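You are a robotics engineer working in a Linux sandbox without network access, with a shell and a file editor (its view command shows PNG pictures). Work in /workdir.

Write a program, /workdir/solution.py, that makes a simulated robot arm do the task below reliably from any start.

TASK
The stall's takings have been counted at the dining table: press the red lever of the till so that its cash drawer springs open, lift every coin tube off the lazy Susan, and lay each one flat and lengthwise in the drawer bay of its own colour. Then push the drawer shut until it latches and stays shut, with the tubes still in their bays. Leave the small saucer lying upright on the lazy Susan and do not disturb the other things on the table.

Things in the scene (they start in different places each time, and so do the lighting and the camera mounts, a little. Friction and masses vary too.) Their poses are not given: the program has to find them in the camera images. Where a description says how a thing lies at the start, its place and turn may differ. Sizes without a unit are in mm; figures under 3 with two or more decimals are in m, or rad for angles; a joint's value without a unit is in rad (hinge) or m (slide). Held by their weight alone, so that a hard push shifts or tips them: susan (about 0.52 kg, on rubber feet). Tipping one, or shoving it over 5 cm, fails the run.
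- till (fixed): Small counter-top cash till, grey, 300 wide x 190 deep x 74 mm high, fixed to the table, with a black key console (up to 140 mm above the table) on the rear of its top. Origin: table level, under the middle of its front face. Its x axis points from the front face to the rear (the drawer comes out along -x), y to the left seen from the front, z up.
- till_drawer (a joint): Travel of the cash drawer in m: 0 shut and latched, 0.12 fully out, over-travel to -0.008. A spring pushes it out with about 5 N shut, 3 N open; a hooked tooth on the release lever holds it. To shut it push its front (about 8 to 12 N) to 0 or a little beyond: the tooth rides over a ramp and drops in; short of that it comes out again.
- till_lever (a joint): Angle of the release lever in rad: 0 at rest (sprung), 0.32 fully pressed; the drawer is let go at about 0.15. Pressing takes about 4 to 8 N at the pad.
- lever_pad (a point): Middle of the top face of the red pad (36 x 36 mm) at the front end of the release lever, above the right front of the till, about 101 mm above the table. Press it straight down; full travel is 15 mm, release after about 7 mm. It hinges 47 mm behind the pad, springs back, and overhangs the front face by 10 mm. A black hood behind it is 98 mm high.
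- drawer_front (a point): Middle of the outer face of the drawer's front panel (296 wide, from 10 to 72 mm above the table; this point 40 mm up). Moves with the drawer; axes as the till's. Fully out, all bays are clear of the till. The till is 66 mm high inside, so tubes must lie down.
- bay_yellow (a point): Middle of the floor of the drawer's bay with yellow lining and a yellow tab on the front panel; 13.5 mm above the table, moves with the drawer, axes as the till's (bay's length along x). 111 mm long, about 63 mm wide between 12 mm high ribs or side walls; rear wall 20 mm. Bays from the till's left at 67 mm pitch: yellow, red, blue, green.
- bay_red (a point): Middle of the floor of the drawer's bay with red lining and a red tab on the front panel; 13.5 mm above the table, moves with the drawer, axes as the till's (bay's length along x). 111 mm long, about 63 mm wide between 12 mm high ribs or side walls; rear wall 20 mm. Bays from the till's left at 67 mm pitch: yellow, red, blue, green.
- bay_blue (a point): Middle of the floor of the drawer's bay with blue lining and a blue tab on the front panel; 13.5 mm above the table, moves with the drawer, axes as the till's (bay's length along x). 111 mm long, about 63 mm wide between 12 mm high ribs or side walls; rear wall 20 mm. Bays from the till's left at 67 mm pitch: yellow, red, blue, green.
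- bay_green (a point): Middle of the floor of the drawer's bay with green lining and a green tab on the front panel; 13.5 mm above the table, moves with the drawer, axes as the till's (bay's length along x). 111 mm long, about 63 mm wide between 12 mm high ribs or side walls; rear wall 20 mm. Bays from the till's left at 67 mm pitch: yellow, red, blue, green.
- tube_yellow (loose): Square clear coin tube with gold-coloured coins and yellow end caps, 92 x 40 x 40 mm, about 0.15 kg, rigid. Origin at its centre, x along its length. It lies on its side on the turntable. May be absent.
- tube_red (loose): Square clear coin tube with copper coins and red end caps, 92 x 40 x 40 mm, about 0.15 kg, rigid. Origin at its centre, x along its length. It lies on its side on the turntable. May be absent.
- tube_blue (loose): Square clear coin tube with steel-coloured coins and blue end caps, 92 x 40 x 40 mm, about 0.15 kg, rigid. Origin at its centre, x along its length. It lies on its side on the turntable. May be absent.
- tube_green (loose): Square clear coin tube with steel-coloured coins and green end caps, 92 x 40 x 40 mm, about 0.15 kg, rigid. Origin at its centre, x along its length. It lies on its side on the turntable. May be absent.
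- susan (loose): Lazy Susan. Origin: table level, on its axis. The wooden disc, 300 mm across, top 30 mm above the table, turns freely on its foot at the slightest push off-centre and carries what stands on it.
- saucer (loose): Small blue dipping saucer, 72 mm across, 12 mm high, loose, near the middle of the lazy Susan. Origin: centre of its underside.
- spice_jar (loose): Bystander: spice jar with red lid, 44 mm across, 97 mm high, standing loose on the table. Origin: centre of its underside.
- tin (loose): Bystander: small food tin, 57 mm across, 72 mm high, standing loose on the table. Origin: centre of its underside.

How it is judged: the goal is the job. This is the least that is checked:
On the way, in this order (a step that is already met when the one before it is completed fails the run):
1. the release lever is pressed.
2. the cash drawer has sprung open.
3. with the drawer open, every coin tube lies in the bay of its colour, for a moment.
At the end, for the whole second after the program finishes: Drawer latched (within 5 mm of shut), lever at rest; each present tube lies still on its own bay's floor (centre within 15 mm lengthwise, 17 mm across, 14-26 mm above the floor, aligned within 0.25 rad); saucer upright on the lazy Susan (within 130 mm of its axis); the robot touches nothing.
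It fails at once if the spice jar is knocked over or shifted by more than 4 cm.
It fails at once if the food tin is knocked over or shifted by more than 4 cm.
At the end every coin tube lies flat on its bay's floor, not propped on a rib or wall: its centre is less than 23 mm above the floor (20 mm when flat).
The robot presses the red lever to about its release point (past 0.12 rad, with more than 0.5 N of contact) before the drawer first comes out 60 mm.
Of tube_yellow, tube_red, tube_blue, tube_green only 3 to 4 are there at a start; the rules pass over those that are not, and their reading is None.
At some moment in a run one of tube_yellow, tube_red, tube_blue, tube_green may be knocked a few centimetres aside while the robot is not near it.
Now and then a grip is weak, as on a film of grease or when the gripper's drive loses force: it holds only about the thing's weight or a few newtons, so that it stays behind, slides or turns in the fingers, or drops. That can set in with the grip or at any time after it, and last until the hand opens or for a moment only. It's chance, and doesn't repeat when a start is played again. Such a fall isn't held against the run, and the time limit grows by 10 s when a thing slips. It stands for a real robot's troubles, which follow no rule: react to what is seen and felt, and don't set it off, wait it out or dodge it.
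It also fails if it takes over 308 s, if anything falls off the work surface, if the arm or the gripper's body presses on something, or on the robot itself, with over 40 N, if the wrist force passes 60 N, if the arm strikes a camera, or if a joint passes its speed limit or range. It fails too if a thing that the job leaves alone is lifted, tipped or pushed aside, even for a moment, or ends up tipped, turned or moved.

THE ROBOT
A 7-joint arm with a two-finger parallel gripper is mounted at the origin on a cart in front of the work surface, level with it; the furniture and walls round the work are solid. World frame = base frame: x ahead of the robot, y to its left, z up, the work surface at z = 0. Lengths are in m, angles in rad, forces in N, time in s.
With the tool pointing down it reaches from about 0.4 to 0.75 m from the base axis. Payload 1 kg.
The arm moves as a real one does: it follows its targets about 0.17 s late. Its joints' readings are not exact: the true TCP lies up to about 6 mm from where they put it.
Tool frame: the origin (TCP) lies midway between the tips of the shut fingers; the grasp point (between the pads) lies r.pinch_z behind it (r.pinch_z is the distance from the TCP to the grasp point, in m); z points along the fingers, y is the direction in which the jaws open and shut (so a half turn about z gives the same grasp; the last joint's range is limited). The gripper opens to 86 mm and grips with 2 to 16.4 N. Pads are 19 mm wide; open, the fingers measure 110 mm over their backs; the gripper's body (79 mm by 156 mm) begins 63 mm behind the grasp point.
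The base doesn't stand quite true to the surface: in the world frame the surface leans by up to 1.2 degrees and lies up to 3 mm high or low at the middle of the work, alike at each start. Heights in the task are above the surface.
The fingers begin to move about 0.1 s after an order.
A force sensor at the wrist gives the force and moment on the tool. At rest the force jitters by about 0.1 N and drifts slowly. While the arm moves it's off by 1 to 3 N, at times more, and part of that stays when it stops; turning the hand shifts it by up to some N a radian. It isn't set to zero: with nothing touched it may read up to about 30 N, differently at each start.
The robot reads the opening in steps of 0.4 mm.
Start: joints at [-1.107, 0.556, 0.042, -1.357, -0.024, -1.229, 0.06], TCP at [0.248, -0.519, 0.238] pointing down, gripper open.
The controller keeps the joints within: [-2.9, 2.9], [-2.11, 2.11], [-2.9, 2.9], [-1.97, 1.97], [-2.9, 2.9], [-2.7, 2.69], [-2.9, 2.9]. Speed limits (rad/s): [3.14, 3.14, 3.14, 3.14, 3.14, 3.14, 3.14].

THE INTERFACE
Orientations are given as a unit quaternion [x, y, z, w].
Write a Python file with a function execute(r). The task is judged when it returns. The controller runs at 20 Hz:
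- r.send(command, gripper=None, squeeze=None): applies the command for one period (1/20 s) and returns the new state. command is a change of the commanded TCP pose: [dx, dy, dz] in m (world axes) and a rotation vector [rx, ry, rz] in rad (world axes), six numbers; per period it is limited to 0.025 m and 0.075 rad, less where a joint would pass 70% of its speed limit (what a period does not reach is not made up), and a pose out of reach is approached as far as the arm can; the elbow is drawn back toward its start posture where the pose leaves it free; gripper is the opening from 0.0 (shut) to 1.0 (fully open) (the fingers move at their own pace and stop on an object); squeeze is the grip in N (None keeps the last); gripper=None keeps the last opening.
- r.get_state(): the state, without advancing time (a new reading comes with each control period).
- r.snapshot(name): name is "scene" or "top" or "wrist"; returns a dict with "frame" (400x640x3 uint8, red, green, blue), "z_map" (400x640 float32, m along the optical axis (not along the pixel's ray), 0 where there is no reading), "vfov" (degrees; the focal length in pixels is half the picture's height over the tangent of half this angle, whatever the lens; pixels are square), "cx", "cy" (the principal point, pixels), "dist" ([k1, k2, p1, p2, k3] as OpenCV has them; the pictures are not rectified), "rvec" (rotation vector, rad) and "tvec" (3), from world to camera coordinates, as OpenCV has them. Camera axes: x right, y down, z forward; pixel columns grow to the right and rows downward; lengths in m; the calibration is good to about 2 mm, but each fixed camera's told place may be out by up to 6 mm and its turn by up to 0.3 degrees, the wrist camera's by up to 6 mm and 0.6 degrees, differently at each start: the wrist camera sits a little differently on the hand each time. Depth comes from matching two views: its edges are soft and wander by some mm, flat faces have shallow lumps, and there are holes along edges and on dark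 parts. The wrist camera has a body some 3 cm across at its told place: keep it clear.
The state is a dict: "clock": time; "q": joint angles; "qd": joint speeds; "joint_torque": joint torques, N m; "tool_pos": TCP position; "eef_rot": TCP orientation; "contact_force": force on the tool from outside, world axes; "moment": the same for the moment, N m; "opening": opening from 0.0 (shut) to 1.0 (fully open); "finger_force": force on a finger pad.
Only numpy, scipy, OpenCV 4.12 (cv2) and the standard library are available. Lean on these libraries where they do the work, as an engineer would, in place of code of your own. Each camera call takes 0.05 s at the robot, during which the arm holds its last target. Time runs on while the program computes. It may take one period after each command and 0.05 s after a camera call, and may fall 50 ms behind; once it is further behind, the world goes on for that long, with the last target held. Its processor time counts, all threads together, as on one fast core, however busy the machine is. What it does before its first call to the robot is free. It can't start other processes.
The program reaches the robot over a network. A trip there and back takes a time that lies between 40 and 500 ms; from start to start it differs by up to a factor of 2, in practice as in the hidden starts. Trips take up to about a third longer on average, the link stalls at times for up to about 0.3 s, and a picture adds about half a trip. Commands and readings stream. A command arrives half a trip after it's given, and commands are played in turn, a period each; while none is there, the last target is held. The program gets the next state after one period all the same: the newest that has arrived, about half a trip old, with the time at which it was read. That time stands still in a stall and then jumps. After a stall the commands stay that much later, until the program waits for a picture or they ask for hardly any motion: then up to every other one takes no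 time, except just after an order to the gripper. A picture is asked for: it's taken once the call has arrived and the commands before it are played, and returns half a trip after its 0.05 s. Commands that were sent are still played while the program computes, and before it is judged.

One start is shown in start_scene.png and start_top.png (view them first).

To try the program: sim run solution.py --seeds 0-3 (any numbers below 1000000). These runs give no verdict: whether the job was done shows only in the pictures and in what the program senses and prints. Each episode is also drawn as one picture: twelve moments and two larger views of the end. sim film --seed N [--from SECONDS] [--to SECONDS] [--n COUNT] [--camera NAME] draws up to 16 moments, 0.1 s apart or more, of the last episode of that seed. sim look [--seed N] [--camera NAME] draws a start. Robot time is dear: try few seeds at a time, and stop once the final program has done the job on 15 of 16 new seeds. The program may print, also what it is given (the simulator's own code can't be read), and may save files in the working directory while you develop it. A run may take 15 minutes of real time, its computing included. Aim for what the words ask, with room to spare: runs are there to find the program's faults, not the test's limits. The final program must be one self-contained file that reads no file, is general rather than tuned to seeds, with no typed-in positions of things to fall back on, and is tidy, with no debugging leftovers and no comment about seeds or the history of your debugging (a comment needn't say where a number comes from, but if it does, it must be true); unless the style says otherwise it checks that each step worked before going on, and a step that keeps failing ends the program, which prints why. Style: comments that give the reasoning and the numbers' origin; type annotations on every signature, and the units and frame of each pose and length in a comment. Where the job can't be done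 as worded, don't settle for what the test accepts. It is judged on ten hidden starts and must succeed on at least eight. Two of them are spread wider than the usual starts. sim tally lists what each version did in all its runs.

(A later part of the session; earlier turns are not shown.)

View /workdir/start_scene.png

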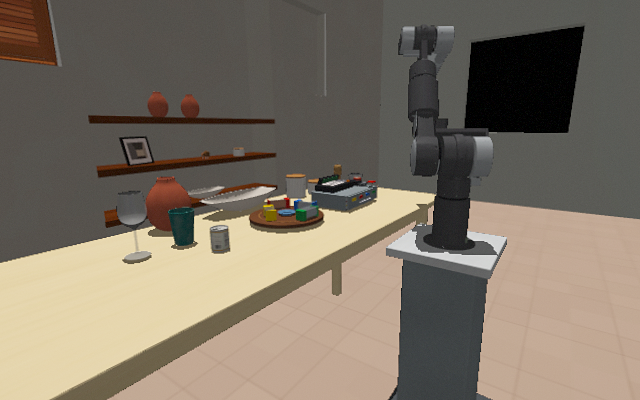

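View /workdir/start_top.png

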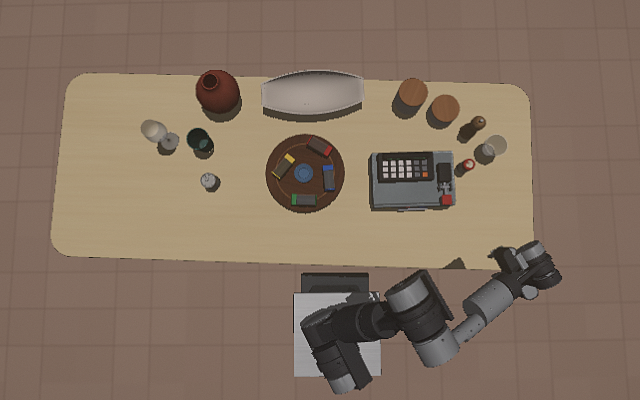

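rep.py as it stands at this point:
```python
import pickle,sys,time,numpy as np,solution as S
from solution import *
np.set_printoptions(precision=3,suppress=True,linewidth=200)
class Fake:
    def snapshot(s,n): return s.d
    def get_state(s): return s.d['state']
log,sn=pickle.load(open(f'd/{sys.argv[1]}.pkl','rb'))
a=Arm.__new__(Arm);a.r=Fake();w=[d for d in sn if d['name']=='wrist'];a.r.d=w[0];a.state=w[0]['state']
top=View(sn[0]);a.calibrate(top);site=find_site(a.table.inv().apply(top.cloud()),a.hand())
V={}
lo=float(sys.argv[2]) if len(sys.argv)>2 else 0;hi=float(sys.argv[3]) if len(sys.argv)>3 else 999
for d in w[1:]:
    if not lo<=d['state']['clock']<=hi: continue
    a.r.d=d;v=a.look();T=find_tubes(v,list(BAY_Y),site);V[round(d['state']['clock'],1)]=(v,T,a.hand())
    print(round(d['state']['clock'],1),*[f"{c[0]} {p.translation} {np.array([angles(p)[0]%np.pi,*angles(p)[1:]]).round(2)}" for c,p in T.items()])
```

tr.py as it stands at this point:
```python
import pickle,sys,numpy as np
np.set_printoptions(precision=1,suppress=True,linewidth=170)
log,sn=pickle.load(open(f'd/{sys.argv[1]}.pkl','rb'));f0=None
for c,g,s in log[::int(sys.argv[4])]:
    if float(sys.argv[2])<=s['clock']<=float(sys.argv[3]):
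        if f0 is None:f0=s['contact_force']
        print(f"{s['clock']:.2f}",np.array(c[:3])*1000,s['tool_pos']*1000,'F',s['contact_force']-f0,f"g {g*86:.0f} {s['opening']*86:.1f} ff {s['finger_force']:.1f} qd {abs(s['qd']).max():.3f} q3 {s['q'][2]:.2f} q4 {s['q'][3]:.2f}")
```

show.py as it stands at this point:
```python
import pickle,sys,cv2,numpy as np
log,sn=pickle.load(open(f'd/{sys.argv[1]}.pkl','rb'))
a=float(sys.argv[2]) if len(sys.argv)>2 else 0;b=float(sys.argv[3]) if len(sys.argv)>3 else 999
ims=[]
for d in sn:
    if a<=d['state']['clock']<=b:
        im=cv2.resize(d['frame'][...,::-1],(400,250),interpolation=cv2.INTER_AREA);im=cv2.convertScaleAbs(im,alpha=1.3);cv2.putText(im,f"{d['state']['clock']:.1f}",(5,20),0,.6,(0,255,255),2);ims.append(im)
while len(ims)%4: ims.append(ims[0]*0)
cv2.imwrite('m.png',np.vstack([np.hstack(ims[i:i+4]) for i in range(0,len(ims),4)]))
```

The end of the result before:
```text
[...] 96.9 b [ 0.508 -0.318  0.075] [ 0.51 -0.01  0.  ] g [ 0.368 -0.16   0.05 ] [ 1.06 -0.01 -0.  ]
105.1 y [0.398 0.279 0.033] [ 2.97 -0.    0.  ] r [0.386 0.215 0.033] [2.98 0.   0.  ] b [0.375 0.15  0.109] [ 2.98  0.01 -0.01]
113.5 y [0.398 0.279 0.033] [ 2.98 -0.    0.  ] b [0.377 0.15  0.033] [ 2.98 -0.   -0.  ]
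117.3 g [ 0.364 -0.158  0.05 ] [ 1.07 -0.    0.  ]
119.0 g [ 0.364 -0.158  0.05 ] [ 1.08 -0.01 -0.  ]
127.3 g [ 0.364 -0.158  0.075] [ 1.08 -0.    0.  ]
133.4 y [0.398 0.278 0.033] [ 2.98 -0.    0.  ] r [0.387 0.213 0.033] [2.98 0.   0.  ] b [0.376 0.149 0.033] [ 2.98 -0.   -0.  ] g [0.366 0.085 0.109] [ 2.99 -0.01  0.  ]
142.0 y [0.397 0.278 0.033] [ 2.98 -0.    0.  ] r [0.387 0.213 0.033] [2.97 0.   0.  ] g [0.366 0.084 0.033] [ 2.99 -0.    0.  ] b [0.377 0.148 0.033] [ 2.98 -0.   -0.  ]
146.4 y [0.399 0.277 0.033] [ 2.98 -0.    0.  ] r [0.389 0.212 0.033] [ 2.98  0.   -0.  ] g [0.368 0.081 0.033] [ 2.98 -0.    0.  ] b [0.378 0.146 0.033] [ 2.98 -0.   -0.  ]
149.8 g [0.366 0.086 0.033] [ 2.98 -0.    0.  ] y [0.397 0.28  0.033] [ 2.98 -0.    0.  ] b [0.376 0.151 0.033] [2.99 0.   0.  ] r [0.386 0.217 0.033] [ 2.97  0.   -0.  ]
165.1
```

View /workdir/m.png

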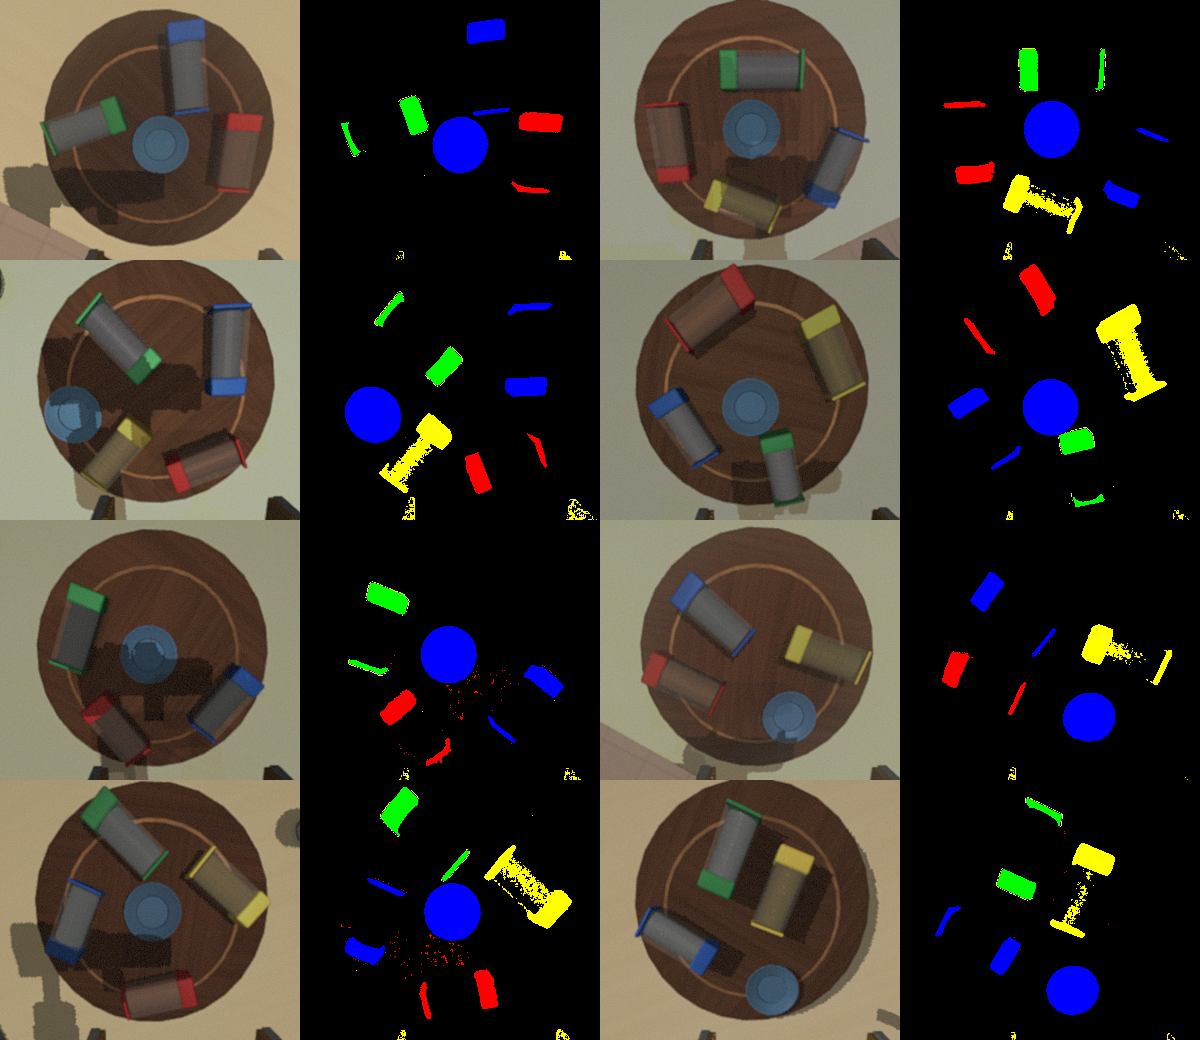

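```bash
cd /workdir; sed -i "s/((h.translation\*1000).round(1),angles(h)\[1\].round(3))/f'{(h.translation*1000).round(1)} {angles(h)[1]:.3f}'/" harness.txt; cat solution.py harness.txt > dev.py; time sim run dev.py --seeds 1,5,6,11
```

```text
seed 1: ran (149.77 s, 3.67 s of it while the program computed)
  peaks (forces smoothed over 0.04 s; joint_speed as a share of its limit): {'wrist_N': 12.66, 'joint_speed': 0.31}
  printed:
    cam [-2.1  3.8  1.4] delay 0.34 till [ 0.53 -0.25  0.  ] 0.0 susan [0.455 0.24  0.   ]
       7.6 s  tubes on the lazy Susan: red, blue, green
      21.1 s  pressed the lever: the drawer is 120 mm out
        grasp [0.438 0.313 0.05 ] [-0.77  0.   -0.  ] hand [-0.77  0.   -0.  ] shift 0 open 60 gap 10.0 stretch 0.544
        held [ 0.1 -0.5  2.2] -0.008 40.1 16.4
        held [ 0.2 -0.2  2.2] -0.007 40.1 16.4
      52.3 s  the green tube is in its bay
      57.2 s  the blue tube is not yet in its bay
        grasp [0.378 0.246 0.05 ] [ 2.86 -0.01 -0.  ] hand [-0.28  0.01  0.  ] shift 0 open 60 gap 10.0 stretch 0.458
        held [-0.2 -0.6  2. ] -0.001 40.1 16.4
        held [-0.  -0.3  2.1] -0.001 40.1 16.4
      93.0 s  the blue tube is in its bay
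        grasp [0.498 0.312 0.05 ] [ 2.77 -0.01 -0.  ] hand [-0.37  0.01  0.  ] shift 0 open 60 gap 10.0 stretch 0.593
        held [ 0.1 -0.5  2.2] -0.001 40.1 16.4
        held [ 0.  -0.2  2.3] -0.001 40.1 16.4
     122.8 s  the red tube is in its bay
        in bay red [-1.1 -0.4 -0.3] 0.004 [-0.005  0.   ]
        in bay blue [-0.3  1.5 -0.3] 0.005 [-0.001 -0.   ]
        in bay green [-0.2  2.3 -0.3] 0.016 [-0.003 -0.001]
     148.2 s  pushed the drawer: it is 1 mm out
    Done: the tubes are in their bays and the drawer is latched.
    log 94cb6
seed 5: stopped at 308.01 s: out of time (308.01 s, 7.27 s of it while the program computed)
  peaks (forces smoothed over 0.04 s; joint_speed as a share of its limit): {'wrist_N': 11.72, 'joint_speed': 0.5}
  printed:
    cam [ 4.5 -1.9 -2.1] delay 0.3 till [ 0.415 -0.245  0.   ] 0.0 susan [0.55 0.24 0.  ]
       7.9 s  tubes on the lazy Susan: blue, red, yellow, green
      21.8 s  pressed the lever: the drawer is 120 mm out
        grasp [0.59  0.297 0.05 ] [-1.95 -0.   -0.  ] hand [1.19 0.   0.  ] shift 0 open 60 gap 10.0 stretch 0.666
        held [ 1.3 -0.1  2.8] -0.002 40.1 16.3
        held [ 0.8 -0.5  2.9] -0.001 40.1 16.3
      54.8 s  the green tube is in its bay
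        grasp [0.629 0.184 0.05 ] [-2.7 -0.  -0. ] hand [0.44 0.   0.  ] shift 0 open 60 gap 10.0 stretch 0.66
        held [ 0.3 -1.   2.2] 0.003 40.1 16.3
        held [ 0.1 -0.   2.5] 0.000 40.1 16.3
      84.9 s  the blue tube is in its bay
        grasp [0.502 0.146 0.05 ] [ 2.36 -0.    0.01] hand [-0.79  0.   -0.01] shift 0 open 60 gap 10.0 stretch 0.53
        held [ 0.3 -0.   3. ] -0.001 40.1 16.3
        held [-0.   0.1  3.1] 0.000 40.1 16.3
     112.7 s  the red tube is in its bay
        grasp [0.47  0.253 0.05 ] [ 2.84  0.01 -0.  ] hand [-0.31 -0.01  0.  ] shift 0 open 60 gap 6.2 stretch 0.538
        held [ 0.7 -0.3  3.4] -0.004 40.1 16.4
        held [ 0.9 -0.1  3.5] -0.004 40.1 16.4
     140.6 s  the yellow tube is in its bay
        grasp [ 0.366 -0.136  0.033] [-0.09 -0.    0.  ] hand [-0.09 -0.    0.  ] shift 0 open 60 gap 5.4 stretch 0.394
        held [ 0.2 -0.3  2. ] -0.005 40.1 16.3
        held [ 0.  -0.4  2. ] -0.006 40.1 16.3
     168.4 s  the yellow tube is in its bay
        grasp [ 0.365 -0.137  0.033] [-0.1 -0.   0. ] hand [-0.1 -0.   0. ] shift 0 open 60 gap 5.7 stretch 0.394
        held [-0.4 -0.3  2. ] -0.006 40.1 16.3
        held [-0.4 -0.4  2.1] -0.006 40.1 16.3
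     198.0 s  the yellow tube is in its bay
        grasp [ 0.365 -0.135  0.033] [-0.08 -0.    0.  ] hand [-0.08 -0.    0.  ] shift 0 open 60 gap 5.4 stretch 0.393
        held [ 0.2 -0.2  2. ] -0.005 40.1 16.4
        held [ 0.2 -0.2  2.6] -0.007 40.1 16.4
     226.0 s  the yellow tube is in its bay
        grasp [ 0.366 -0.135  0.033] [-0.1 -0.   0. ] hand [-0.1 -0.   0. ] shift 0 open 60 gap 5.4 stretch 0.393
        held [-0.  -0.3  2. ] -0.005 40.1 16.4
        held [ 0.1 -0.4  2. ] -0.005 40.1 16.4
     253.3 s  the yellow tube is in its bay
        grasp [ 0.366 -0.136  0.033] [-0.09 -0.    0.  ] hand [-0.09 -0.    0.  ] shift 0 open 60 gap 5.6 stretch 0.394
        held [ 0.1 -0.3  2. ] -0.005 40.1 16.4
        held [-0.1 -0.2  2. ] -0.005 40.1 16.4
     280.6 s  the yellow tube is in its bay
        grasp [ 0.366 -0.136  0.033] [-0.09 -0.    0.  ] hand [-0.09 -0.    0.  ] shift 0 open 60 gap 5.3 stretch 0.394
        held [-0.1 -0.3  2. ] -0.004 40.1 16.4
        held [ 0.1 -0.4  2. ] -0.005 40.1 16.4
seed 6: ran (165.86 s, 4.47 s of it while the program computed)
  peaks (forces smoothed over 0.04 s; joint_speed as a share of its limit): {'wrist_N': 12.87, 'joint_speed': 0.22}
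  printed:
    cam [ 0.2 -2.1  4.6] delay 0.29 till [0.53  0.125 0.   ] 0.0 susan [ 0.51 -0.31  0.  ]
       6.0 s  tubes on the lazy Susan: yellow, blue, green, red
      19.2 s  pressed the lever: the drawer is 120 mm out
        grasp [ 0.527 -0.356  0.05 ] [ 0.15 -0.    0.  ] hand [ 0.15 -0.    0.  ] shift 0 open 60 gap 6.3 stretch 0.64
        held [ 0.1 -0.1  2.2] -0.007 40.1 16.4
        held [-0.1 -0.4  2.4] -0.005 40.1 16.4
      49.3 s  the yellow tube is in its bay
        grasp [ 0.615 -0.31   0.05 ] [-1.39 -0.01  0.  ] hand [-1.39 -0.01  0.  ] shift 0 open 60 gap 10.0 stretch 0.692
        held [-0.  -0.3  2.3] -0.001 40.1 16.4
        held [ 0.1 -0.2  2.4] 0.001 40.1 16.4
      85.5 s  the red tube is in its bay
        grasp [ 0.514 -0.224  0.05 ] [ 0.13 -0.01  0.  ] hand [ 0.13 -0.01  0.  ] shift 0 open 60 gap 6.4 stretch 0.564
        held [ 0.1 -0.6  2.2] -0.000 40.1 16.4
        held [0.2 0.  2.3] 0.001 40.1 16.4
     113.1 s  the blue tube is in its bay
        grasp [ 0.417 -0.314  0.05 ] [-0.16 -0.01 -0.  ] hand [-0.16 -0.01 -0.  ] shift 0 open 60 gap 10.0 stretch 0.525
        held [-0.2 -0.2  2.2] -0.005 40.1 16.4
        held [ 0.1 -0.1  2.4] -0.003 40.1 16.4
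     141.0 s  the green tube is in its bay
        in bay yellow [-0.5 -2.1 -0.3] 0.003 [-0.006 -0.   ]
        in bay blue [-0.4  0.2 -0.3] -0.003 [-0.005  0.   ]
        in bay green [-0.   1.5 -0.3] 0.012 [-0.005  0.   ]
        in bay red [-0.4 -1.8 -0.3] -0.012 [-0.007 -0.   ]
     164.3 s  pushed the drawer: it is 1 mm out
    Done: the tubes are in their bays and the drawer is latched.
    log c7287
seed 11: ran (142.22 s, 3.38 s of it while the program computed)
  peaks (forces smoothed over 0.04 s; joint_speed as a share of its limit): {'wrist_N': 12.57, 'joint_speed': 0.3}
  printed:
    cam [-4.5 -2.3 -1.2] delay 0.26 till [0.471 0.296 0.   ] -0.17 susan [ 0.52 -0.24  0.  ]
       5.9 s  tubes on the lazy Susan: blue, green, yellow
      20.2 s  pressed the lever: the drawer is 120 mm out
        grasp [ 0.545 -0.283  0.05 ] [-0.68 -0.01 -0.  ] hand [-0.68 -0.01 -0.  ] shift 0 open 60 gap 10.0 stretch 0.617
        held [ 0.  -0.2  2.2] -0.002 40.1 16.4
        held [ 0.1 -0.2  2.6] -0.004 40.1 16.4
      54.9 s  the yellow tube is in its bay
        grasp [ 0.532 -0.148  0.05 ] [-2.47 -0.01 -0.  ] hand [0.67 0.01 0.  ] shift 0 open 60 gap 10.0 stretch 0.558
        held [ 1.1 -0.3  2.8] -0.004 40.1 16.4
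        held [ 0.9 -0.2  3.1] -0.001 40.1 16.4
      85.0 s  the blue tube is in its bay
        grasp [ 0.651 -0.223  0.05 ] [ 2.4  -0.01 -0.  ] hand [-0.74  0.01  0.  ] shift 0 open 60 gap 10.0 stretch 0.694
        held [ 0.4 -0.2  2.1] -0.003 40.1 16.4
        held [ 0.2 -0.2  2.4] -0.002 40.1 16.4
     116.6 s  the green tube is in its bay
        in bay blue [-0.2 -0.5 -0.3] 0.013 [-0.005  0.001]
        in bay green [-0.5  0.6 -0.3] 0.0 [-0.006  0.   ]
        in bay yellow [-0.3 -2.3 -0.3] 0.003 [-0.006 -0.005]
     140.7 s  pushed the drawer: it is 1 mm out
    Done: the tubes are in their bays and the drawer is latched.
    log f8067
seed 1 drawn, picture: /workdir/pics/film_21_1.png
seed 5 drawn, picture: /workdir/pics/film_21_5.png
seed 6 drawn, picture: /workdir/pics/film_21_6.png
seed 11 drawn, picture: /workdir/pics/film_21_11.png
4 run

real	3m55.501s
user	0m0.037s
sys	0m0.000s
```

```bash
cd /workdir; ls -la d; python3 rep.py 94cb6 20 100 | cut -c1-200;  sim film --seed 5 --from 140 --to 180 --n 12 --camera wrist
```

```text
total 276392
drwxr-xr-x 2 agent agent     4096 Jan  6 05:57 .
drwxr-xr-x 4 agent agent     4096 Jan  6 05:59 ..
-rw-r--r-- 1 agent agent  5465512 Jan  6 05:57 2194b.pkl
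-rw-r--r-- 1 agent agent  5441659 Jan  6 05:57 21f0d.pkl
-rw-r--r-- 1 agent agent 51982235 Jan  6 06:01 94cb6.pkl
-rw-r--r-- 1 agent agent  5462792 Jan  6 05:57 b3f77.pkl
-rw-r--r-- 1 agent agent 59338843 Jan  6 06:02 c7287.pkl
-rw-r--r-- 1 agent agent 48606377 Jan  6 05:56 d2d53.pkl
-rw-r--r-- 1 agent agent  5435059 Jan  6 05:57 e0424.pkl
-rw-r--r-- 1 agent agent  5466036 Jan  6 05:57 e0e5c.pkl
-rw-r--r-- 1 agent agent 27277829 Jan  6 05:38 ex1.pkl
-rw-r--r-- 1 agent agent 20185408 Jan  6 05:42 ex2.pkl
-rw-r--r-- 1 agent agent 48334845 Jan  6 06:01 f8067.pkl
21.1
26.1 g [0.438 0.313 0.05 ] [ 2.37  0.   -0.  ] b [0.545 0.237 0.05 ] [ 0.6  -0.01  0.  ]
28.0 g [0.439 0.313 0.05 ] [ 2.37 -0.    0.  ]
34.8 g [0.439 0.312 0.075] [ 2.38 -0.01 -0.  ]
43.3 g [ 0.466 -0.354  0.106] [3.05 0.   0.01]
52.3 g [ 0.467 -0.352  0.033] [ 3.05 -0.01 -0.  ]
57.2 r [0.514 0.304 0.05 ] [ 2.59 -0.   -0.  ]
59.8 r [0.513 0.304 0.05 ] [ 2.59 -0.01  0.  ]
63.9 g [ 0.466 -0.351  0.033] [ 3.05 -0.    0.  ] b [0.377 0.241 0.05 ] [ 2.86 -0.    0.  ]
68.2 b [0.378 0.246 0.05 ] [ 2.87 -0.01  0.  ] r [0.513 0.303 0.05 ] [ 2.59 -0.   -0.  ]
69.4 b [0.378 0.246 0.05 ] [ 2.86 -0.01 -0.  ] r [0.513 0.303 0.05 ] [ 2.6 -0.   0. ]
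71.2 b [0.379 0.246 0.05 ] [ 2.87 -0.   -0.  ] r [0.512 0.303 0.05 ] [ 2.6  -0.01 -0.  ]
77.9 b [0.378 0.245 0.075] [ 2.87 -0.    0.  ] r [0.498 0.31  0.05 ] [ 2.76 -0.01 -0.  ]
84.2 b [ 0.474 -0.286  0.106] [ 3.05  0.   -0.01] g [ 0.467 -0.351  0.033] [ 3.06 -0.01  0.  ]
93.0 b [ 0.474 -0.285  0.033] [ 3.05 -0.    0.  ] g [ 0.467 -0.351  0.033] [ 3.06 -0.   -0.  ]
98.2 r [0.499 0.312 0.05 ] [ 2.78 -0.    0.  ]
99.9 r [0.498 0.312 0.05 ] [ 2.77 -0.01 -0.  ]
picture: /workdir/pics/part_1_5.png
```

View /workdir/pics/part_1_5.png

```bash
cd /workdir; python3 tr.py 94cb6 28 38 4; python3 show.py 94cb6 25 60
```

View /workdir/m.png

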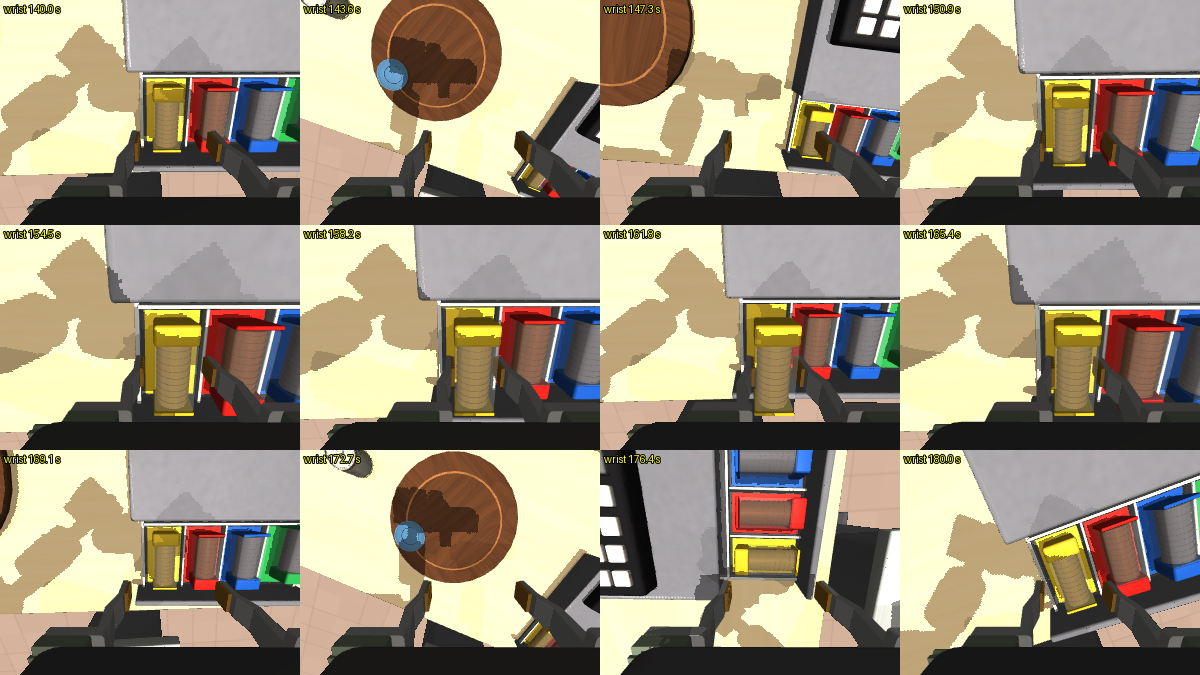

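```text
28.30 [ 0.   0.  -0.6] [437.6 312.4  82.3] F [0. 0. 0.] g 60 59.9 ff 0.0 qd 0.002 q3 -0.04 q4 -1.66
28.50 [ 0.1  0.  -1.3] [437.6 312.5  82.2] F [ 0.1 -0.   0.1] g 60 59.9 ff 0.0 qd 0.010 q3 -0.03 q4 -1.66
28.70 [ 0.1  0.  -1.4] [437.6 312.5  79.7] F [-0.2 -0.3 -0.3] g 60 59.9 ff 0.0 qd 0.042 q3 -0.03 q4 -1.66
28.91 [ 0.   0.  -0.8] [437.9 312.3  74.6] F [-0.1 -0.2 -0. ] g 60 59.9 ff 0.0 qd 0.056 q3 -0.03 q4 -1.66
29.10 [0. 0. 0.] [438.1 312.3  69.6] F [ 0.1  0.2 -0.4] g 60 59.9 ff 0.0 qd 0.049 q3 -0.03 q4 -1.66
29.30 [0. 0. 0.] [438.2 312.3  66.3] F [-0.3 -0.  -0.2] g 60 59.9 ff 0.0 qd 0.018 q3 -0.03 q4 -1.67
29.49 [0. 0. 0.] [438.4 312.4  65.8] F [-0.2 -0.1 -0. ] g 60 59.9 ff 0.0 qd 0.002 q3 -0.03 q4 -1.67
29.70 [ 0.   0.  -0.8] [438.4 312.4  65.7] F [-0.2  0.  -0. ] g 60 59.9 ff 0.0 qd 0.004 q3 -0.03 q4 -1.67
29.89 [ 0.   0.  -1.4] [438.4 312.4  65.4] F [ 0.  -0.1  0.2] g 60 59.9 ff 0.0 qd 0.031 q3 -0.03 q4 -1.67
30.11 [ 0.   0.  -1.4] [438.5 312.4  62.1] F [-0.4 -0.1  0.3] g 60 59.9 ff 0.0 qd 0.049 q3 -0.03 q4 -1.67
30.31 [ 0.   0.  -0.8] [438.4 312.4  56.8] F [-0.1  0.  -0.1] g 60 59.9 ff 0.0 qd 0.061 q3 -0.03 q4 -1.67
30.49 [0. 0. 0.] [438.5 312.4  51.9] F [ 0.4  0.3 -0.4] g 60 59.9 ff 0.0 qd 0.049 q3 -0.03 q4 -1.67
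30.71 [0. 0. 0.] [438.5 312.4  48.4] F [-0.3  0.1  0.1] g 60 59.9 ff 0.0 qd 0.017 q3 -0.03 q4 -1.68
30.91 [0. 0. 0.] [438.6 312.5  47.9] F [0.1 0.1 0. ] g 60 59.9 ff 0.0 qd 0.001 q3 -0.03 q4 -1.68
31.09 [0. 0. 0.] [438.6 312.5  47.9] F [0.  0.1 0.1] g 57 59.9 ff 0.0 qd 0.001 q3 -0.03 q4 -1.68
31.31 [0. 0. 0.] [438.6 312.5  47.9] F [-0.1 -0.  -0. ] g 51 59.6 ff 0.0 qd 0.002 q3 -0.03 q4 -1.68
31.51 [0. 0. 0.] [438.5 312.5  47.8] F [-0.1  0.   0.1] g 45 53.8 ff 0.0 qd 0.002 q3 -0.03 q4 -1.68
31.71 [0. 0. 0.] [438.5 312.5  47.8] F [-0.   0.1 -0.1] g 39 48.0 ff 0.0 qd 0.001 q3 -0.03 q4 -1.68
31.91 [0. 0. 0.] [438.5 312.5  47.8] F [-0.1  0.2 -0. ] g 0 41.9 ff 0.0 qd 0.002 q3 -0.03 q4 -1.68
32.11 [0. 0. 0.] [438.6 312.6  47.8] F [-0.1  0.1 -0.1] g 0 40.1 ff 16.4 qd 0.010 q3 -0.03 q4 -1.68
32.31 [0. 0. 0.] [438.6 312.6  47.8] F [-0.2  0.1  0.1] g 0 40.1 ff 16.4 qd 0.003 q3 -0.03 q4 -1.68
32.51 [-0.   0.   0.1] [438.6 312.6  47.8] F [-0.2  0.   0.3] g 0 40.1 ff 16.4 qd 0.002 q3 -0.03 q4 -1.68
32.69 [-0.   0.   0.3] [438.6 312.6  47.8] F [-0.3 -0.1  0. ] g 0 40.1 ff 16.4 qd 0.001 q3 -0.03 q4 -1.68
32.90 [-0.   0.   0.3] [438.6 312.6  47.8] F [-0.2  0.1  0. ] g 0 40.1 ff 16.4 qd 0.002 q3 -0.03 q4 -1.68
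33.11 [-0.   0.   0.2] [437.9 312.3  47.8] F [-0.4  0.1  0.1] g 0 40.1 ff 16.4 qd 0.024 q3 -0.03 q4 -1.68
33.29 [-0.  -0.   0.2] [437.3 311.7  47.9] F [ 0.1  0.2 -0.5] g 0 40.1 ff 16.4 qd 0.016 q3 -0.03 q4 -1.68
33.48 [-0.  -0.   1.8] [437.6 311.4  49.9] F [-0.3  0.1 -1.8] g 0 40.1 ff 16.4 qd 0.022 q3 -0.03 q4 -1.68
33.69 [-0.  -0.   2.1] [437.2 311.2  52.1] F [-0.   0.3 -1.8] g 0 40.1 ff 16.4 qd 0.044 q3 -0.03 q4 -1.68
33.90 [-0.  -0.   1.1] [437.3 311.3  58.8] F [-0.2 -0.2 -2. ] g 0 40.1 ff 16.4 qd 0.076 q3 -0.03 q4 -1.67
34.11 [0. 0. 0.] [438.3 312.1  67.7] F [-0.5 -0.1 -2.2] g 0 40.1 ff 16.4 qd 0.072 q3 -0.03 q4 -1.67
34.31 [0. 0. 0.] [438.5 312.3  72.1] F [-0.3 -0.3 -1.8] g 0 40.1 ff 16.4 qd 0.019 q3 -0.03 q4 -1.66
34.50 [0. 0. 0.] [438.3 312.2  72.5] F [-0.  -0.2 -1.8] g 0 40.1 ff 16.4 qd 0.004 q3 -0.03 q4 -1.66
35.20 [-0.  -0.   3.9] [438.5 312.2  72.8] F [-0.2 -0.2 -1.7] g 0 40.1 ff 16.4 qd 0.002 q3 -0.03 q4 -1.66
35.39 [-0.  -0.1  6.1] [438.  312.   75.1] F [ 0.   0.3 -2.6] g 0 40.1 ff 16.4 qd 0.086 q3 -0.03 q4 -1.66
35.59 [-0.  -0.   4.8] [438.2 312.1  90. ] F [-0.4 -0.1 -2.1] g 0 40.1 ff 16.4 qd 0.227 q3 -0.03 q4 -1.65
35.80 [-0.  -0.   0.6] [438.5 312.2 114. ] F [ 0.2  0.2 -1.6] g 0 40.1 ff 16.4 qd 0.247 q3 -0.03 q4 -1.63
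35.99 [ 0.3 -1.8 -0. ] [438.5 312.1 130.7] F [-0.6 -0.3 -0.9] g 0 40.1 ff 16.4 qd 0.127 q3 -0.03 q4 -1.62
36.18 [ 0.6 -3.8 -0. ] [437.7 311.4 135. ] F [-0.6 -0.2 -1.8] g 0 40.1 ff 16.4 qd 0.019 q3 -0.03 q4 -1.62
36.40 [ 0.9 -5.6 -0. ] [440.7 305.6 137.5] F [ 0.3 -0.5 -1.4] g 0 40.1 ff 16.4 qd 0.198 q3 -0.03 q4 -1.62
36.60 [ 1.2 -7.2 -0. ] [442.1 289.2 136.2] F [-1.1  0.2 -1.6] g 0 40.1 ff 16.4 qd 0.331 q3 -0.02 q4 -1.65
36.79 [ 1.4 -8.4 -0. ] [446.  267.7 136.2] F [-0.7  0.2 -2.9] g 0 40.1 ff 16.4 qd 0.452 q3 -0.02 q4 -1.67
37.00 [ 1.5 -9.2 -0. ] [450.8 239.5 136.3] F [-0.2  0.  -1. ] g 0 40.1 ff 16.4 qd 0.557 q3 -0.02 q4 -1.71
37.20 [ 1.6 -9.6 -0. ] [456.4 206.5 136.3] F [ 0.2  0.8 -2.2] g 0 40.1 ff 16.4 qd 0.653 q3 -0.01 q4 -1.74
37.39 [ 1.6 -9.5 -0. ] [462.3 171.6 136.3] F [ 0.4  2.8 -1.3] g 0 40.1 ff 16.4 qd 0.712 q3 -0.00 q4 -1.76
37.60 [ 1.5 -9.  -0. ] [468.9 131.8 136.2] F [ 0.5  1.4 -1.3] g 0 40.1 ff 16.4 qd 0.736 q3 0.00 q4 -1.78
37.80 [ 1.3 -8.1 -0. ] [475.1  93.7 136.1] F [-0.1  0.7 -1.4] g 0 40.1 ff 16.4 qd 0.721 q3 0.01 q4 -1.79
38.00 [ 1.1 -6.8 -0. ] [481.1  57.4 135.9] F [-0.4  0.6 -2.2] g 0 40.1 ff 16.4 qd 0.666 q3 0.02 q4 -1.79
```

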